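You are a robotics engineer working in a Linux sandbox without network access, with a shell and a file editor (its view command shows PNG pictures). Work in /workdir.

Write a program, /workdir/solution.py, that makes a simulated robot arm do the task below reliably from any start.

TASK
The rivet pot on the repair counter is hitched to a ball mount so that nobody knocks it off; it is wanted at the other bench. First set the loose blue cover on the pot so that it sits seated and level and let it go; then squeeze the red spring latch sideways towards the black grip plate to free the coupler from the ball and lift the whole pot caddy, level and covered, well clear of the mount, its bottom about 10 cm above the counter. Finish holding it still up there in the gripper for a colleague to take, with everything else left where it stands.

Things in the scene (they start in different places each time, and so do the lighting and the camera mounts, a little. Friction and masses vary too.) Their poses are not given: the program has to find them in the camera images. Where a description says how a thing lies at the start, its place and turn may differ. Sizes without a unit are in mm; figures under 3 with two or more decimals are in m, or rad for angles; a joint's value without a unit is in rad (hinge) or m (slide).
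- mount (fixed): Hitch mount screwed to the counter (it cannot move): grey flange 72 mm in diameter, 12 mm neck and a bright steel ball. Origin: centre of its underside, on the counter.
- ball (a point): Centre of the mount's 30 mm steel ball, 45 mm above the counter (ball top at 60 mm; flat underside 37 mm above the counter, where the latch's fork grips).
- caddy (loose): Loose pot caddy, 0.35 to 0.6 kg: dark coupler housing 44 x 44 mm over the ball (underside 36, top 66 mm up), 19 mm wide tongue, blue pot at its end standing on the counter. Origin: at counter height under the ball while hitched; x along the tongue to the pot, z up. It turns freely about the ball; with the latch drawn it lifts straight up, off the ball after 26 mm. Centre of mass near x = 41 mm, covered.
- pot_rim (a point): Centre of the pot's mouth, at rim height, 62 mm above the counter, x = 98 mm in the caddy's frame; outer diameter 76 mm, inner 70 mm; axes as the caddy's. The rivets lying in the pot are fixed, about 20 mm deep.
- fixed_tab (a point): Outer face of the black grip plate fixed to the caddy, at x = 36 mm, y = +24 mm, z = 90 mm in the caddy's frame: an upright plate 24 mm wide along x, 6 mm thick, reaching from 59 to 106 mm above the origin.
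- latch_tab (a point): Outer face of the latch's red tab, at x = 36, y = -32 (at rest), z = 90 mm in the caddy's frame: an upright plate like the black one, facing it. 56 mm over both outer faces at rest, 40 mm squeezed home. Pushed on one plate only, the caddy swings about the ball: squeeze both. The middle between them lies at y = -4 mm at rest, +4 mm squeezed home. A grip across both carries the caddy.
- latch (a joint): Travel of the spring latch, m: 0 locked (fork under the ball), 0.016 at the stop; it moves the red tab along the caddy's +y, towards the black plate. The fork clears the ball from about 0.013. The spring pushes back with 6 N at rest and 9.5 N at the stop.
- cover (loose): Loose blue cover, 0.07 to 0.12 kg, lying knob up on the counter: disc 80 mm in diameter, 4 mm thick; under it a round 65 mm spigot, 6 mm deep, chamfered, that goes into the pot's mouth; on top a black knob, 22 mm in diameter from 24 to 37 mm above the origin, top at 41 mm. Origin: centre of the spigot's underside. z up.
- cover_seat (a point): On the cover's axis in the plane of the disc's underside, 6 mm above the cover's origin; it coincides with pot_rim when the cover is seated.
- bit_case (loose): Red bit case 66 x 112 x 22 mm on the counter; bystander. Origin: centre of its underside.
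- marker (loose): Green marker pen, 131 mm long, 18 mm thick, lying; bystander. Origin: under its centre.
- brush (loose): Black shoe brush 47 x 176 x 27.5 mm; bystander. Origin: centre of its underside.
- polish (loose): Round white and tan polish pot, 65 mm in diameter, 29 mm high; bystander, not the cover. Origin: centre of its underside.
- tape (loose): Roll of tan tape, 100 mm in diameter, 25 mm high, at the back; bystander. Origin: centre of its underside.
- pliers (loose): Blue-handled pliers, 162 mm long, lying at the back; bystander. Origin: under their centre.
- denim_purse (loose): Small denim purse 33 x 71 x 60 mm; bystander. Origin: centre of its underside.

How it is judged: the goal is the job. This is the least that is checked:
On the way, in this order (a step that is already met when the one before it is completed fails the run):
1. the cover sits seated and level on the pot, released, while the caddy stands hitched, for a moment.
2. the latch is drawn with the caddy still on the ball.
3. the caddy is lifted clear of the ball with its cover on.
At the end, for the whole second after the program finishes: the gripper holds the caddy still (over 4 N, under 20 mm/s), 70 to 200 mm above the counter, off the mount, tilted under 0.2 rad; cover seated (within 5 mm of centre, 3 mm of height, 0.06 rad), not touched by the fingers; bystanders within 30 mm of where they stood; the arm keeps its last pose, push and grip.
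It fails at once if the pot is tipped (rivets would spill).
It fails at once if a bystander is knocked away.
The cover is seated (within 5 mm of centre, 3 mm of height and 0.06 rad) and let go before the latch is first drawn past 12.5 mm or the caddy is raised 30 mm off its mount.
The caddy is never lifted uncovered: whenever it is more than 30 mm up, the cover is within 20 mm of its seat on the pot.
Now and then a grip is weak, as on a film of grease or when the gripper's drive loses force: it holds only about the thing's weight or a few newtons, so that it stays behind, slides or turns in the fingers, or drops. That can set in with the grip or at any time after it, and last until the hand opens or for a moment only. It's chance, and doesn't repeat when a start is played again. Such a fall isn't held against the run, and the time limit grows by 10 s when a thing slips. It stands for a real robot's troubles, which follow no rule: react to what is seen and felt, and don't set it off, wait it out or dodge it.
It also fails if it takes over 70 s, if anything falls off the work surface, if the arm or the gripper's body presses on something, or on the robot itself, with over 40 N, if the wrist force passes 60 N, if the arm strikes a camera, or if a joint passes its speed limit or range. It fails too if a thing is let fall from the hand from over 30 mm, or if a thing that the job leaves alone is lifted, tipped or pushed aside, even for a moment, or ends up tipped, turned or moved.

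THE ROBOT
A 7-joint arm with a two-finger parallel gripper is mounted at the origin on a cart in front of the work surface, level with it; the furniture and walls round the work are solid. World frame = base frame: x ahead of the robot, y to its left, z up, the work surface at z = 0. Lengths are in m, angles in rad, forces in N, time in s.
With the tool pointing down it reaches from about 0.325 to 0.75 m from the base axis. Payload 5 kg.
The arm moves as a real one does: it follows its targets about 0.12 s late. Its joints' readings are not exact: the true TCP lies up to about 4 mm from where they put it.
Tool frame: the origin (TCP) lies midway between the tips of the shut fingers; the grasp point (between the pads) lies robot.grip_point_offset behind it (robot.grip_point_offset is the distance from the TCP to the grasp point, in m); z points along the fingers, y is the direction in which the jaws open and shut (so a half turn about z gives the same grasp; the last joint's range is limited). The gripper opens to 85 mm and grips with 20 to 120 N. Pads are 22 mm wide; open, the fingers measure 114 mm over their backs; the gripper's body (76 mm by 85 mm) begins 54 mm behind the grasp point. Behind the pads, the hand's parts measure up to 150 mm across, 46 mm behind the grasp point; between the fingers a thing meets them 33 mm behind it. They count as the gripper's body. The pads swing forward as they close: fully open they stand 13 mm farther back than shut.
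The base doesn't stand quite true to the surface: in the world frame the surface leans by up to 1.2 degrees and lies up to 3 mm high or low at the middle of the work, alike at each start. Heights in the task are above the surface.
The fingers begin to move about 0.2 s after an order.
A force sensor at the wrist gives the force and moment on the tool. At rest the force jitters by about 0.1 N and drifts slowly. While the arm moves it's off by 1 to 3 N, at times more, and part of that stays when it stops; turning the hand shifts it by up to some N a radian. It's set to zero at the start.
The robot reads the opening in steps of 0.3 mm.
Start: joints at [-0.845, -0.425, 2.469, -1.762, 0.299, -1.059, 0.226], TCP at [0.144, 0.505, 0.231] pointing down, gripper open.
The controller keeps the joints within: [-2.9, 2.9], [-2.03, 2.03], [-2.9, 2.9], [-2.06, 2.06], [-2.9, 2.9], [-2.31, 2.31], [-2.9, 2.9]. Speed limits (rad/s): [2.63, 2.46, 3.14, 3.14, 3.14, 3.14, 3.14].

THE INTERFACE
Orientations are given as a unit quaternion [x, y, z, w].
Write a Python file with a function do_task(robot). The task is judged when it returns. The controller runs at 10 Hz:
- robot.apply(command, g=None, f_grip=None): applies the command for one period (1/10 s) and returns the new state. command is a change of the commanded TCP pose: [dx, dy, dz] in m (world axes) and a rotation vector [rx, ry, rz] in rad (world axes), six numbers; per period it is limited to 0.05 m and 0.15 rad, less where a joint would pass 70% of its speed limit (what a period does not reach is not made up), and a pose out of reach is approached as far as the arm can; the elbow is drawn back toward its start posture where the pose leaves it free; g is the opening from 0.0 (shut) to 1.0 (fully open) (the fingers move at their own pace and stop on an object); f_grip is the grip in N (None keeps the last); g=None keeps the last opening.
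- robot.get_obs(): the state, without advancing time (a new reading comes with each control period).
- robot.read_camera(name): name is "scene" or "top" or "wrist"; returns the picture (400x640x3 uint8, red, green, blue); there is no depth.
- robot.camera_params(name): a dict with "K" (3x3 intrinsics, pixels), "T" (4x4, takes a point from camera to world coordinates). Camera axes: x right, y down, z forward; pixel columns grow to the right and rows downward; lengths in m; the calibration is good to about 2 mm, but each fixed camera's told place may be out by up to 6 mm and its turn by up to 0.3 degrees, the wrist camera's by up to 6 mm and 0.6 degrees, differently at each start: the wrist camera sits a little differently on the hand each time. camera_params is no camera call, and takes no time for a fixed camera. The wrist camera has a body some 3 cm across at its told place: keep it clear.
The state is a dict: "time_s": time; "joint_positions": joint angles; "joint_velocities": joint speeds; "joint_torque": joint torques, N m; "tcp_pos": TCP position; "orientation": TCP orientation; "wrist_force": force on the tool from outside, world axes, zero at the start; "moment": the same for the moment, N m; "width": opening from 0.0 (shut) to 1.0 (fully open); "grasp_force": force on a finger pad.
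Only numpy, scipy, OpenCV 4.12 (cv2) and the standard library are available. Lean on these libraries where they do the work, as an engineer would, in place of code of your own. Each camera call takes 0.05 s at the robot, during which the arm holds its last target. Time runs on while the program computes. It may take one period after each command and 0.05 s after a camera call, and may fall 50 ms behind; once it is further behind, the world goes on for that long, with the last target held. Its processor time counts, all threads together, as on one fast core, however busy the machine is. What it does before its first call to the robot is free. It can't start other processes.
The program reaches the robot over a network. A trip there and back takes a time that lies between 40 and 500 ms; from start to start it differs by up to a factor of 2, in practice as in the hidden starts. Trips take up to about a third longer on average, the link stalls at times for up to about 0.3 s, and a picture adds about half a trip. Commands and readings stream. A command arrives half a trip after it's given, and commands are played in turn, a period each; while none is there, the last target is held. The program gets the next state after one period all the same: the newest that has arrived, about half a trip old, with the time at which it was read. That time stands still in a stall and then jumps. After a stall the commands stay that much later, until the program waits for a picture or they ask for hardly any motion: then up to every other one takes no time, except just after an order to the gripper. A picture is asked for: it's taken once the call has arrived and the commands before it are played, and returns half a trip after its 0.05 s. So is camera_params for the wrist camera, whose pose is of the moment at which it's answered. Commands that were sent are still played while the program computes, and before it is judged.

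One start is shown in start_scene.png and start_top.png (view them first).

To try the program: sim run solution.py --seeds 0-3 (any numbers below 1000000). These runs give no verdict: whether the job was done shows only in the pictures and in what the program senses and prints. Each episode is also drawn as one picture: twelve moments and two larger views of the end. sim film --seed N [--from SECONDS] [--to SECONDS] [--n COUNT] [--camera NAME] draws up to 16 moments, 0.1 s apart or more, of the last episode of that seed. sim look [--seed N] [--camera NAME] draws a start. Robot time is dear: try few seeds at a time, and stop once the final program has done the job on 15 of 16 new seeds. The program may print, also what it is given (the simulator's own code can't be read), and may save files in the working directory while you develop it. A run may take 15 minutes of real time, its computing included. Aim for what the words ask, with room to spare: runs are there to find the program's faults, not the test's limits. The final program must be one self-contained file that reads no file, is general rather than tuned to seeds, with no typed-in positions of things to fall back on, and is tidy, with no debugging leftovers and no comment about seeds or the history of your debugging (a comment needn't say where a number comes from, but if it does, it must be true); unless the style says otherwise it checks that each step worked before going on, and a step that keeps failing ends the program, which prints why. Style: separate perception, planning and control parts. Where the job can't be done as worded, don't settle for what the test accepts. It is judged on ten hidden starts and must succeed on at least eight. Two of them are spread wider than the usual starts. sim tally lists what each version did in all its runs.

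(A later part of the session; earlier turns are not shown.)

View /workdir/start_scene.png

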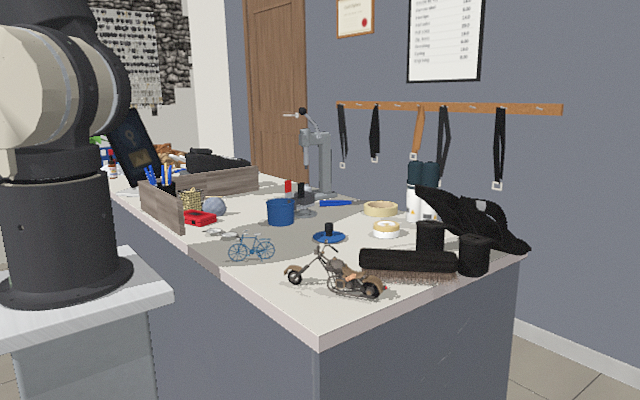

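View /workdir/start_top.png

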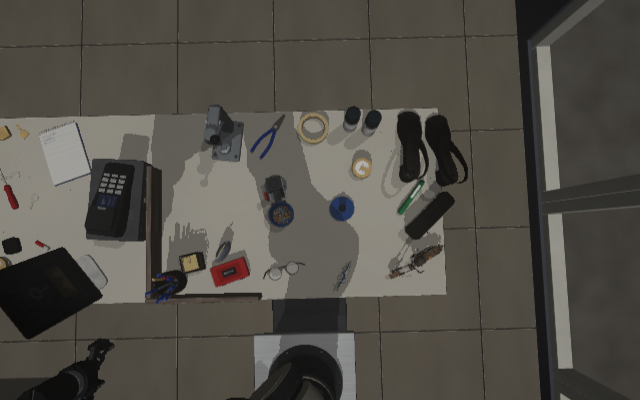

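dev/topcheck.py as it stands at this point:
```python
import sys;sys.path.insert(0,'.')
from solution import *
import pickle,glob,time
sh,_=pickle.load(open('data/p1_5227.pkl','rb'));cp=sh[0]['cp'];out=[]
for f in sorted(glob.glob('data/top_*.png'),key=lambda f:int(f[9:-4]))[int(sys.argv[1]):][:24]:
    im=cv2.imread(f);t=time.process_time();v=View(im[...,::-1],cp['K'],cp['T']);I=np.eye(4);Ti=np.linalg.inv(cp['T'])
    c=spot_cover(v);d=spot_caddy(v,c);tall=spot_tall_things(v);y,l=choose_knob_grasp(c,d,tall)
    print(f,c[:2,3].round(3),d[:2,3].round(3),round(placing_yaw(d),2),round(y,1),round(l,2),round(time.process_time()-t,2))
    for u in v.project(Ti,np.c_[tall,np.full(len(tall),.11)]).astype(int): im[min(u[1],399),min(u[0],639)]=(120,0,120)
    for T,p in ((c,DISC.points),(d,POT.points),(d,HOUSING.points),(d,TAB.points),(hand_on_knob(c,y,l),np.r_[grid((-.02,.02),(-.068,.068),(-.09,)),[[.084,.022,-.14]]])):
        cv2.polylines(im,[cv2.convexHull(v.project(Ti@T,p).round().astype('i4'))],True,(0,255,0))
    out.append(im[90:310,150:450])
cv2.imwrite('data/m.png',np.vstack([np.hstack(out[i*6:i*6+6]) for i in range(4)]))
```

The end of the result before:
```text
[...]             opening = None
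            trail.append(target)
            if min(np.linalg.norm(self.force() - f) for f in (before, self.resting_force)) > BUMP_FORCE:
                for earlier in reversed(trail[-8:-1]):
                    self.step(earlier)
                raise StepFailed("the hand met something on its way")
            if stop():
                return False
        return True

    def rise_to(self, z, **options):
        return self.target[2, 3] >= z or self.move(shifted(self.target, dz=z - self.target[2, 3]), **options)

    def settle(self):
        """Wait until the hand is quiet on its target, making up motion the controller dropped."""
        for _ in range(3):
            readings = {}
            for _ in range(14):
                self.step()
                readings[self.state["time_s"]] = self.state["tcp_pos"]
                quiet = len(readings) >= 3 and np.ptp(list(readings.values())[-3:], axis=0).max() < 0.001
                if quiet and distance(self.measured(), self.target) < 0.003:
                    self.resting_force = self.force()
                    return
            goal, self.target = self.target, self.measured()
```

```bash
cd /workdir; md5sum solution.py; sim run solution.py --seeds 1000-1003
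```

```bash
cd /workdir; sim run solution.py --seeds 1004-1007
```

```text
417903fb292eac7cd242f3799e3714cb  solution.py
seed 1000: ran (37.09 s, 0.35 s of it while the program computed)
  peaks (forces smoothed over 0.04 s; joint_speed as a share of its limit): {'wrist_N': 11.57, 'joint_speed': 0.44}
  printed:
    Done: the covered caddy is held above its mount.
seed 1001: ran (36.21 s, 0.34 s of it while the program computed)
  peaks (forces smoothed over 0.04 s; joint_speed as a share of its limit): {'wrist_N': 8.96, 'joint_speed': 0.34}
  printed:
    Done: the covered caddy is held above its mount.
seed 1002: ran (36.43 s, 0.38 s of it while the program computed)
  peaks (forces smoothed over 0.04 s; joint_speed as a share of its limit): {'wrist_N': 9.33, 'joint_speed': 0.48}
  printed:
    Done: the covered caddy is held above its mount.
seed 1003: ran (39.16 s, 0.29 s of it while the program computed)
  peaks (forces smoothed over 0.04 s; joint_speed as a share of its limit): {'wrist_N': 12.9, 'joint_speed': 0.33}
  printed:
    Done: the covered caddy is held above its mount.
seed 1000 drawn, picture: /workdir/pics/film_29_1000.png
seed 1001 drawn, picture: /workdir/pics/film_29_1001.png
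seed 1002 drawn, picture: /workdir/pics/film_29_1002.png
seed 1003 drawn, picture: /workdir/pics/film_29_1003.png
4 run
```

```text
seed 1004: ran (35.95 s, 0.48 s of it while the program computed)
  peaks (forces smoothed over 0.04 s; joint_speed as a share of its limit): {'wrist_N': 10.16, 'joint_speed': 0.46}
  printed:
    Done: the covered caddy is held above its mount.
seed 1005: ran (39.48 s, 0.59 s of it while the program computed)
  peaks (forces smoothed over 0.04 s; joint_speed as a share of its limit): {'wrist_N': 12.49, 'joint_speed': 0.37}
  printed:
    Done: the covered caddy is held above its mount.
seed 1006: ran (37.83 s, 0.45 s of it while the program computed)
  peaks (forces smoothed over 0.04 s; joint_speed as a share of its limit): {'wrist_N': 8.51, 'joint_speed': 0.48}
  printed:
    Done: the covered caddy is held above its mount.
seed 1007: ran (36.16 s, 0.44 s of it while the program computed)
  peaks (forces smoothed over 0.04 s; joint_speed as a share of its limit): {'wrist_N': 7.87, 'joint_speed': 0.49}
  printed:
    Done: the covered caddy is held above its mount.
seed 1004 drawn, picture: /workdir/pics/film_33_1004.png
seed 1005 drawn, picture: /workdir/pics/film_33_1005.png
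seed 1006 drawn, picture: /workdir/pics/film_33_1006.png
seed 1007 drawn, picture: /workdir/pics/film_33_1007.png
4 run
```

```bash
cd /workdir; sim run solution.py --seeds 1008-1011 | grep -v drawn; sim run solution.py --seeds 1012-1015 | grep -v drawn; python3 - <<'E'
import cv2,glob,numpy as np
t=[]
for s in range(1000,1016):
    im=cv2.imread(glob.glob(f'pics/film_*_{s}.png')[-1])
    a=cv2.resize(im[480:640,960:1120],(240,240),interpolation=cv2.INTER_CUBIC);b=cv2.resize(im[765:1125,90:450],(240,240),interpolation=cv2.INTER_AREA)
    c=np.hstack([a,b]);cv2.putText(c,str(s),(4,16),0,.55,(0,255,255),1);t.append(c)
cv2.imwrite('data/m.png',np.vstack([np.hstack(t[i*4:i*4+4]) for i in range(4)]))
E
```

View /workdir/data/m.png

```text
seed 1008: ran (36.78 s, 0.39 s of it while the program computed)
  peaks (forces smoothed over 0.04 s; joint_speed as a share of its limit): {'wrist_N': 9.31, 'joint_speed': 0.38}
  printed:
    Done: the covered caddy is held above its mount.
seed 1009: ran (36.09 s, 0.35 s of it while the program computed)
  peaks (forces smoothed over 0.04 s; joint_speed as a share of its limit): {'wrist_N': 12.87, 'joint_speed': 0.44}
  printed:
    Done: the covered caddy is held above its mount.
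seed 1010: ran (39.09 s, 0.38 s of it while the program computed)
  peaks (forces smoothed over 0.04 s; joint_speed as a share of its limit): {'wrist_N': 14.36, 'joint_speed': 0.38}
  printed:
    Done: the covered caddy is held above its mount.
seed 1011: ran (38.28 s, 0.38 s of it while the program computed)
  peaks (forces smoothed over 0.04 s; joint_speed as a share of its limit): {'wrist_N': 9.91, 'joint_speed': 0.4}
  printed:
    Done: the covered caddy is held above its mount.
4 run
seed 1012: ran (36.88 s, 0.39 s of it while the program computed)
  peaks (forces smoothed over 0.04 s; joint_speed as a share of its limit): {'wrist_N': 9.12, 'joint_speed': 0.35}
  printed:
    Done: the covered caddy is held above its mount.
seed 1013: ran (37.23 s, 0.37 s of it while the program computed)
  peaks (forces smoothed over 0.04 s; joint_speed as a share of its limit): {'wrist_N': 14.67, 'joint_speed': 0.34}
  printed:
    Done: the covered caddy is held above its mount.
seed 1014: ran (36.03 s, 0.34 s of it while the program computed)
  peaks (forces smoothed over 0.04 s; joint_speed as a share of its limit): {'wrist_N': 11.53, 'joint_speed': 0.44}
  printed:
    Done: the covered caddy is held above its mount.
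seed 1015: ran (39.28 s, 3.11 s of it while the program computed)
  peaks (forces smoothed over 0.04 s; joint_speed as a share of its limit): {'wrist_N': 15.9, 'joint_speed': 0.34}
  printed:
    Done: the covered caddy is held above its mount.
4 run
```

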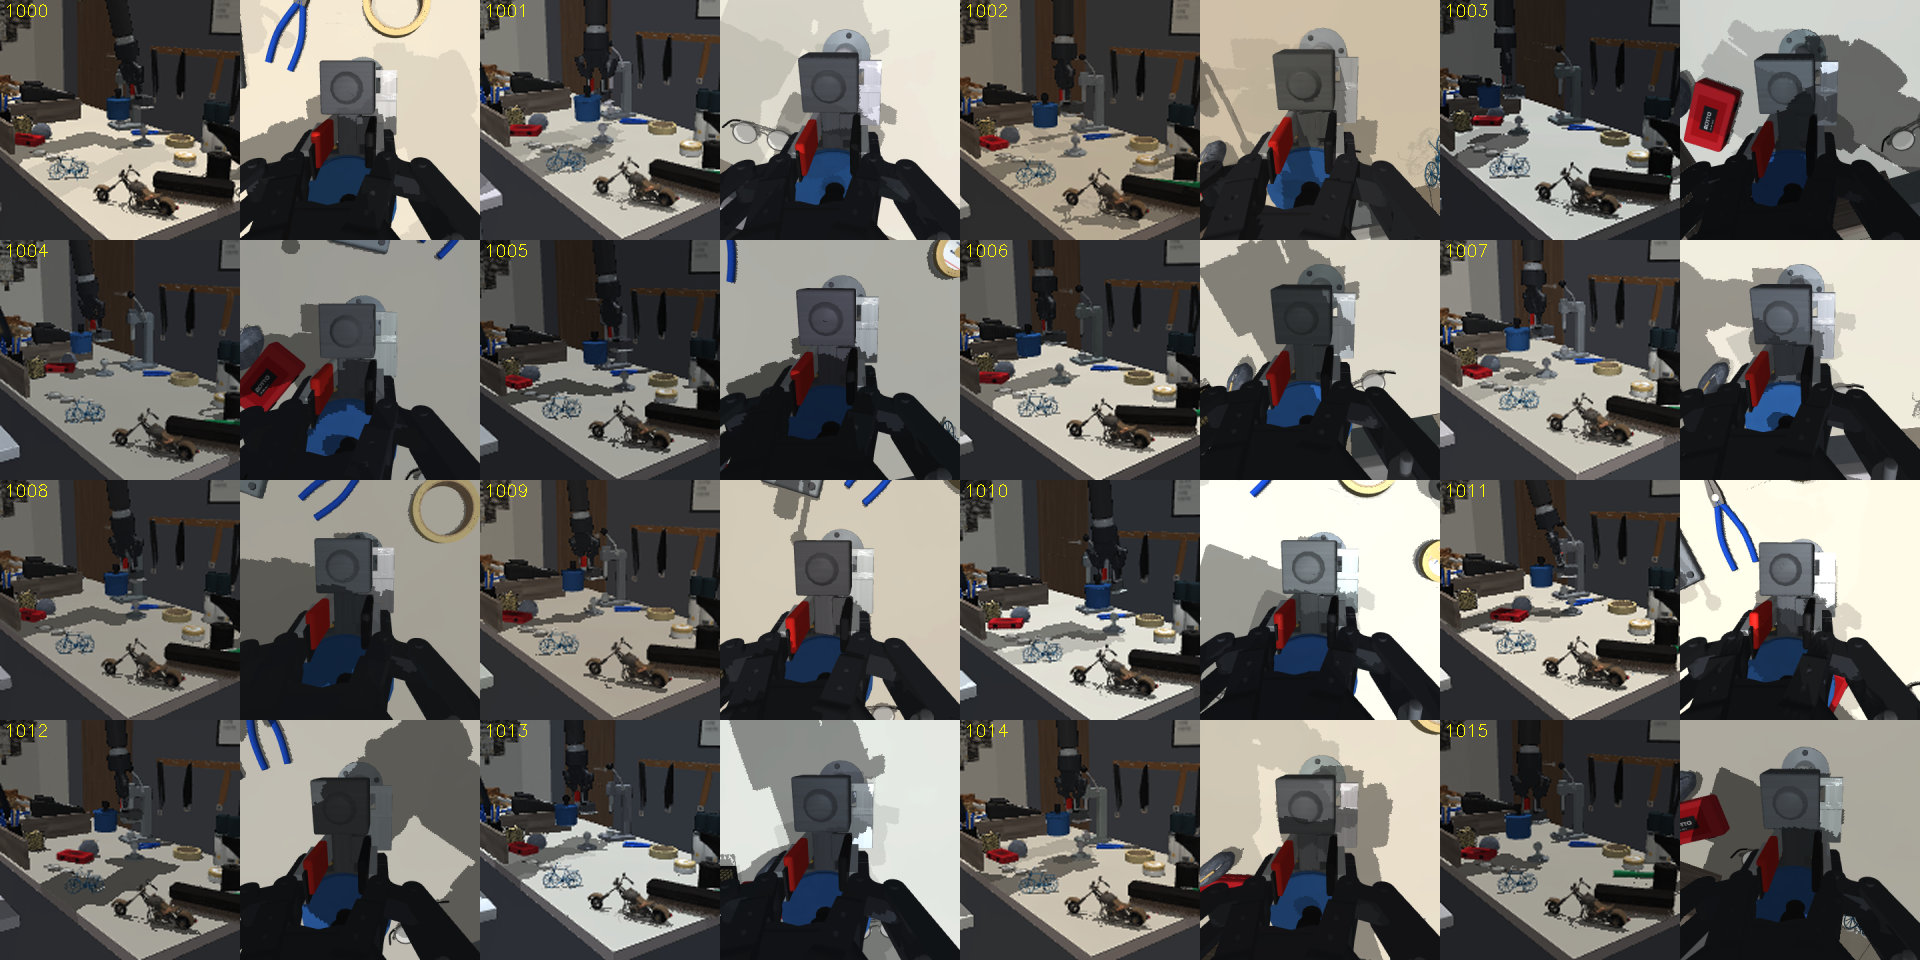

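```bash
cd /workdir; md5sum solution.py; sim tally | tail -25; grep -n "print\|seed\|LOG\|open(" solution.py; python3 - <<'E'
import cv2,glob,numpy as np
t=[]
for s in range(1000,1016):
    im=cv2.imread(glob.glob(f'pics/film_*_{s}.png')[-1])
    a=cv2.cvtColor(im[85:195,70:280],cv2.COLOR_BGR2GRAY);b=cv2.cvtColor(im[535:645,970:1180],cv2.COLOR_BGR2GRAY)
    t.append(cv2.resize(np.dstack([b,b,a]),None,fx=2.25,fy=2.25,interpolation=cv2.INTER_CUBIC))
cv2.imwrite('data/m.png',np.vstack([np.hstack(t[i*4:i*4+4]) for i in range(4)]))
E
```

View /workdir/data/m.png

```text
417903fb292eac7cd242f3799e3714cb  solution.py
versions 1-6: 6 runs
version 7, dev/trial.py: 2 runs, on seeds 11,21; peak wrist force 31 N, highest fall 0 mm, largest shift of a thing to be left alone 0 mm
version 8, dev/trial.py: 3 runs, on seeds 11,15,25; peak wrist force 46 N, highest fall 3 mm, largest shift of a thing to be left alone 0 mm
version 9, dev/trial.py: 4 runs, on seeds 45,54,70-71; peak wrist force 13 N, highest fall 0 mm, largest shift of a thing to be left alone 0 mm
version 10, dev/trial_inj_cover.py: 1 runs, on seeds 4; peak wrist force 10 N, highest fall 9 mm, largest shift of a thing to be left alone 0 mm
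version 11, dev/trial_inj_caddy.py: 1 runs, on seeds 3; peak wrist force 11 N, highest fall 62 mm, largest shift of a thing to be left alone 0 mm
version 12, dev/trial_inj_cover.py: 1 runs, on seeds 6; peak wrist force 24 N, highest fall 53 mm, largest shift of a thing to be left alone 0 mm
version 13, dev/trial_inj_down.py: 1 runs, on seeds 5; peak wrist force 15 N, highest fall 0 mm, largest shift of a thing to be left alone 0 mm
version 14, dev/trial_inj_spring.py: 1 runs, on seeds 7; peak wrist force 22 N, highest fall 10 mm, largest shift of a thing to be left alone 0 mm
version 15, dev/trial_plain.py: 2 runs, on seeds 8-9; peak wrist force 22 N, highest fall 0 mm, largest shift of a thing to be left alone 0 mm
version 16, dev/trial_inj_spring.py: 1 runs, on seeds 7; peak wrist force 22 N, highest fall 10 mm, largest shift of a thing to be left alone 0 mm
version 17, dev/trial_plain.py: 2 runs, on seeds 25,75; peak wrist force 12 N, highest fall 0 mm, largest shift of a thing to be left alone 0 mm
version 18, solution.py as it stands: 16 runs, on seeds 1000-1015; peak wrist force 16 N, highest fall 0 mm, largest shift of a thing to be left alone 0 mm
710:                print("Done: the covered caddy is held above its mount.")
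715:                    print(f"Giving up on {stage}: {failure}.")
717:                print(f"Trouble while {stage}: {failure}; trying again.")
841:                print(f"Taking the cover again: {failure}.")
```

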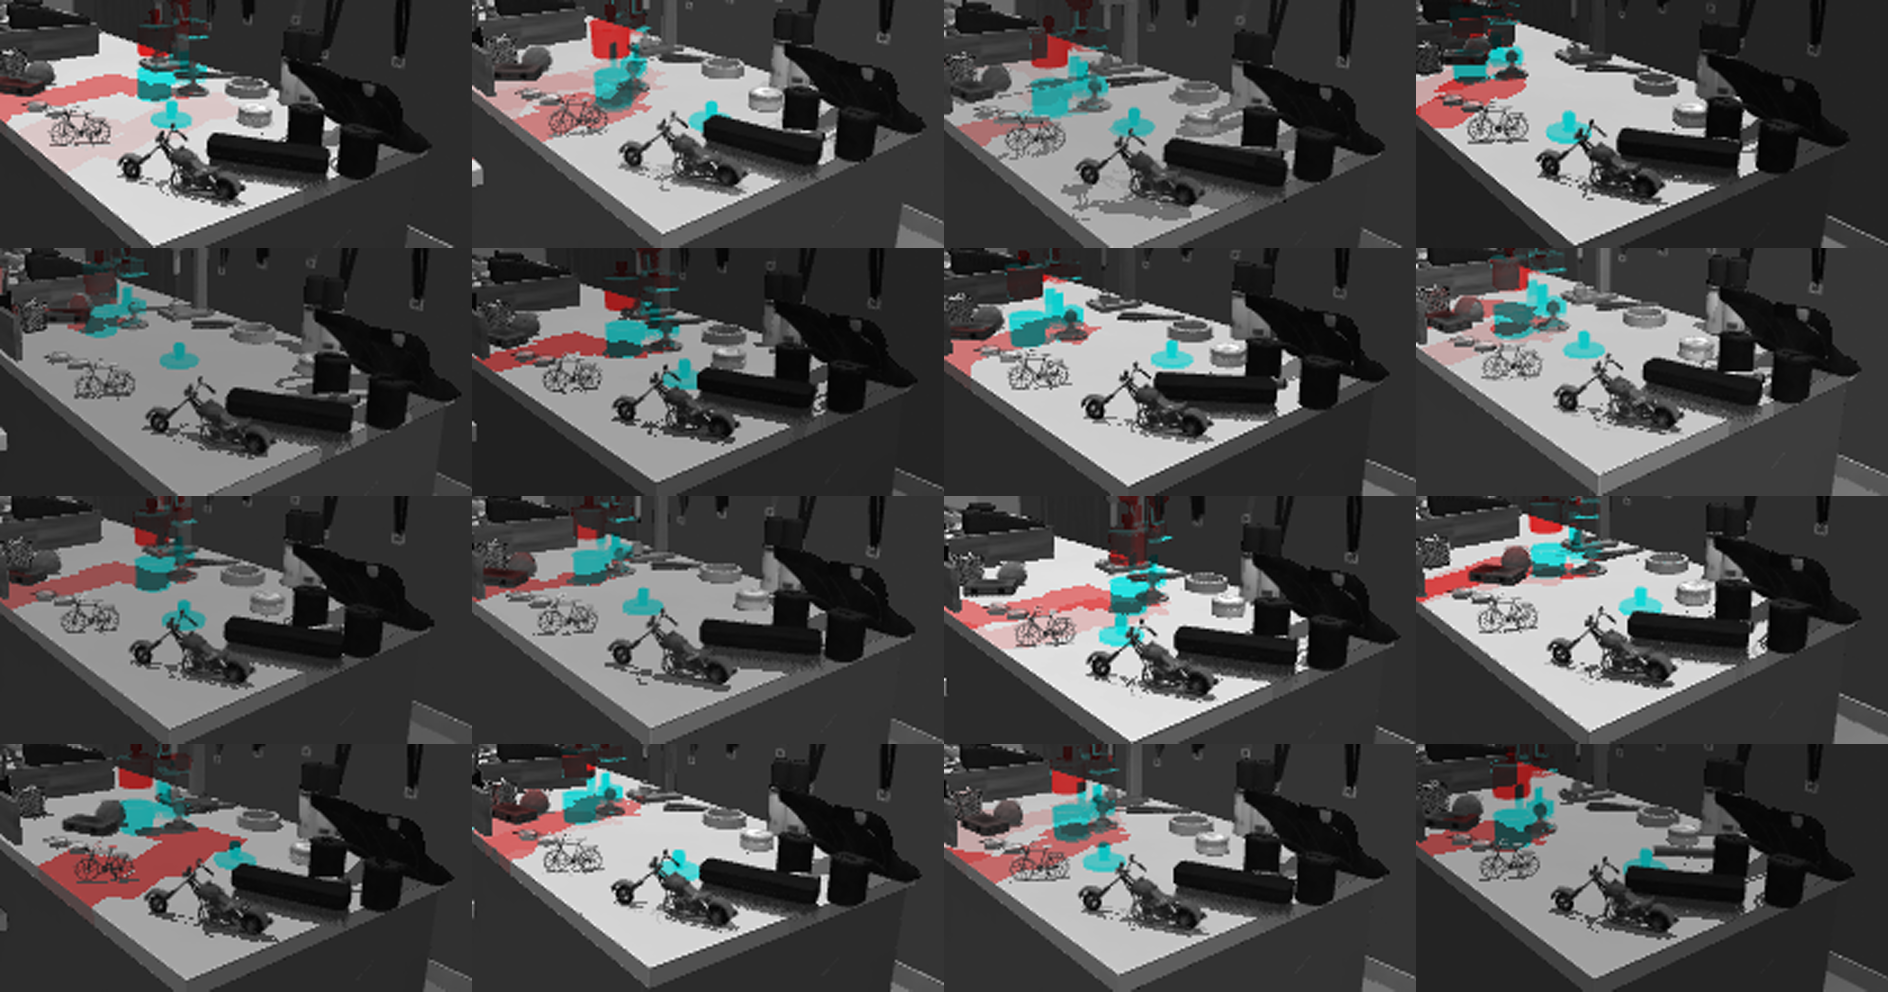

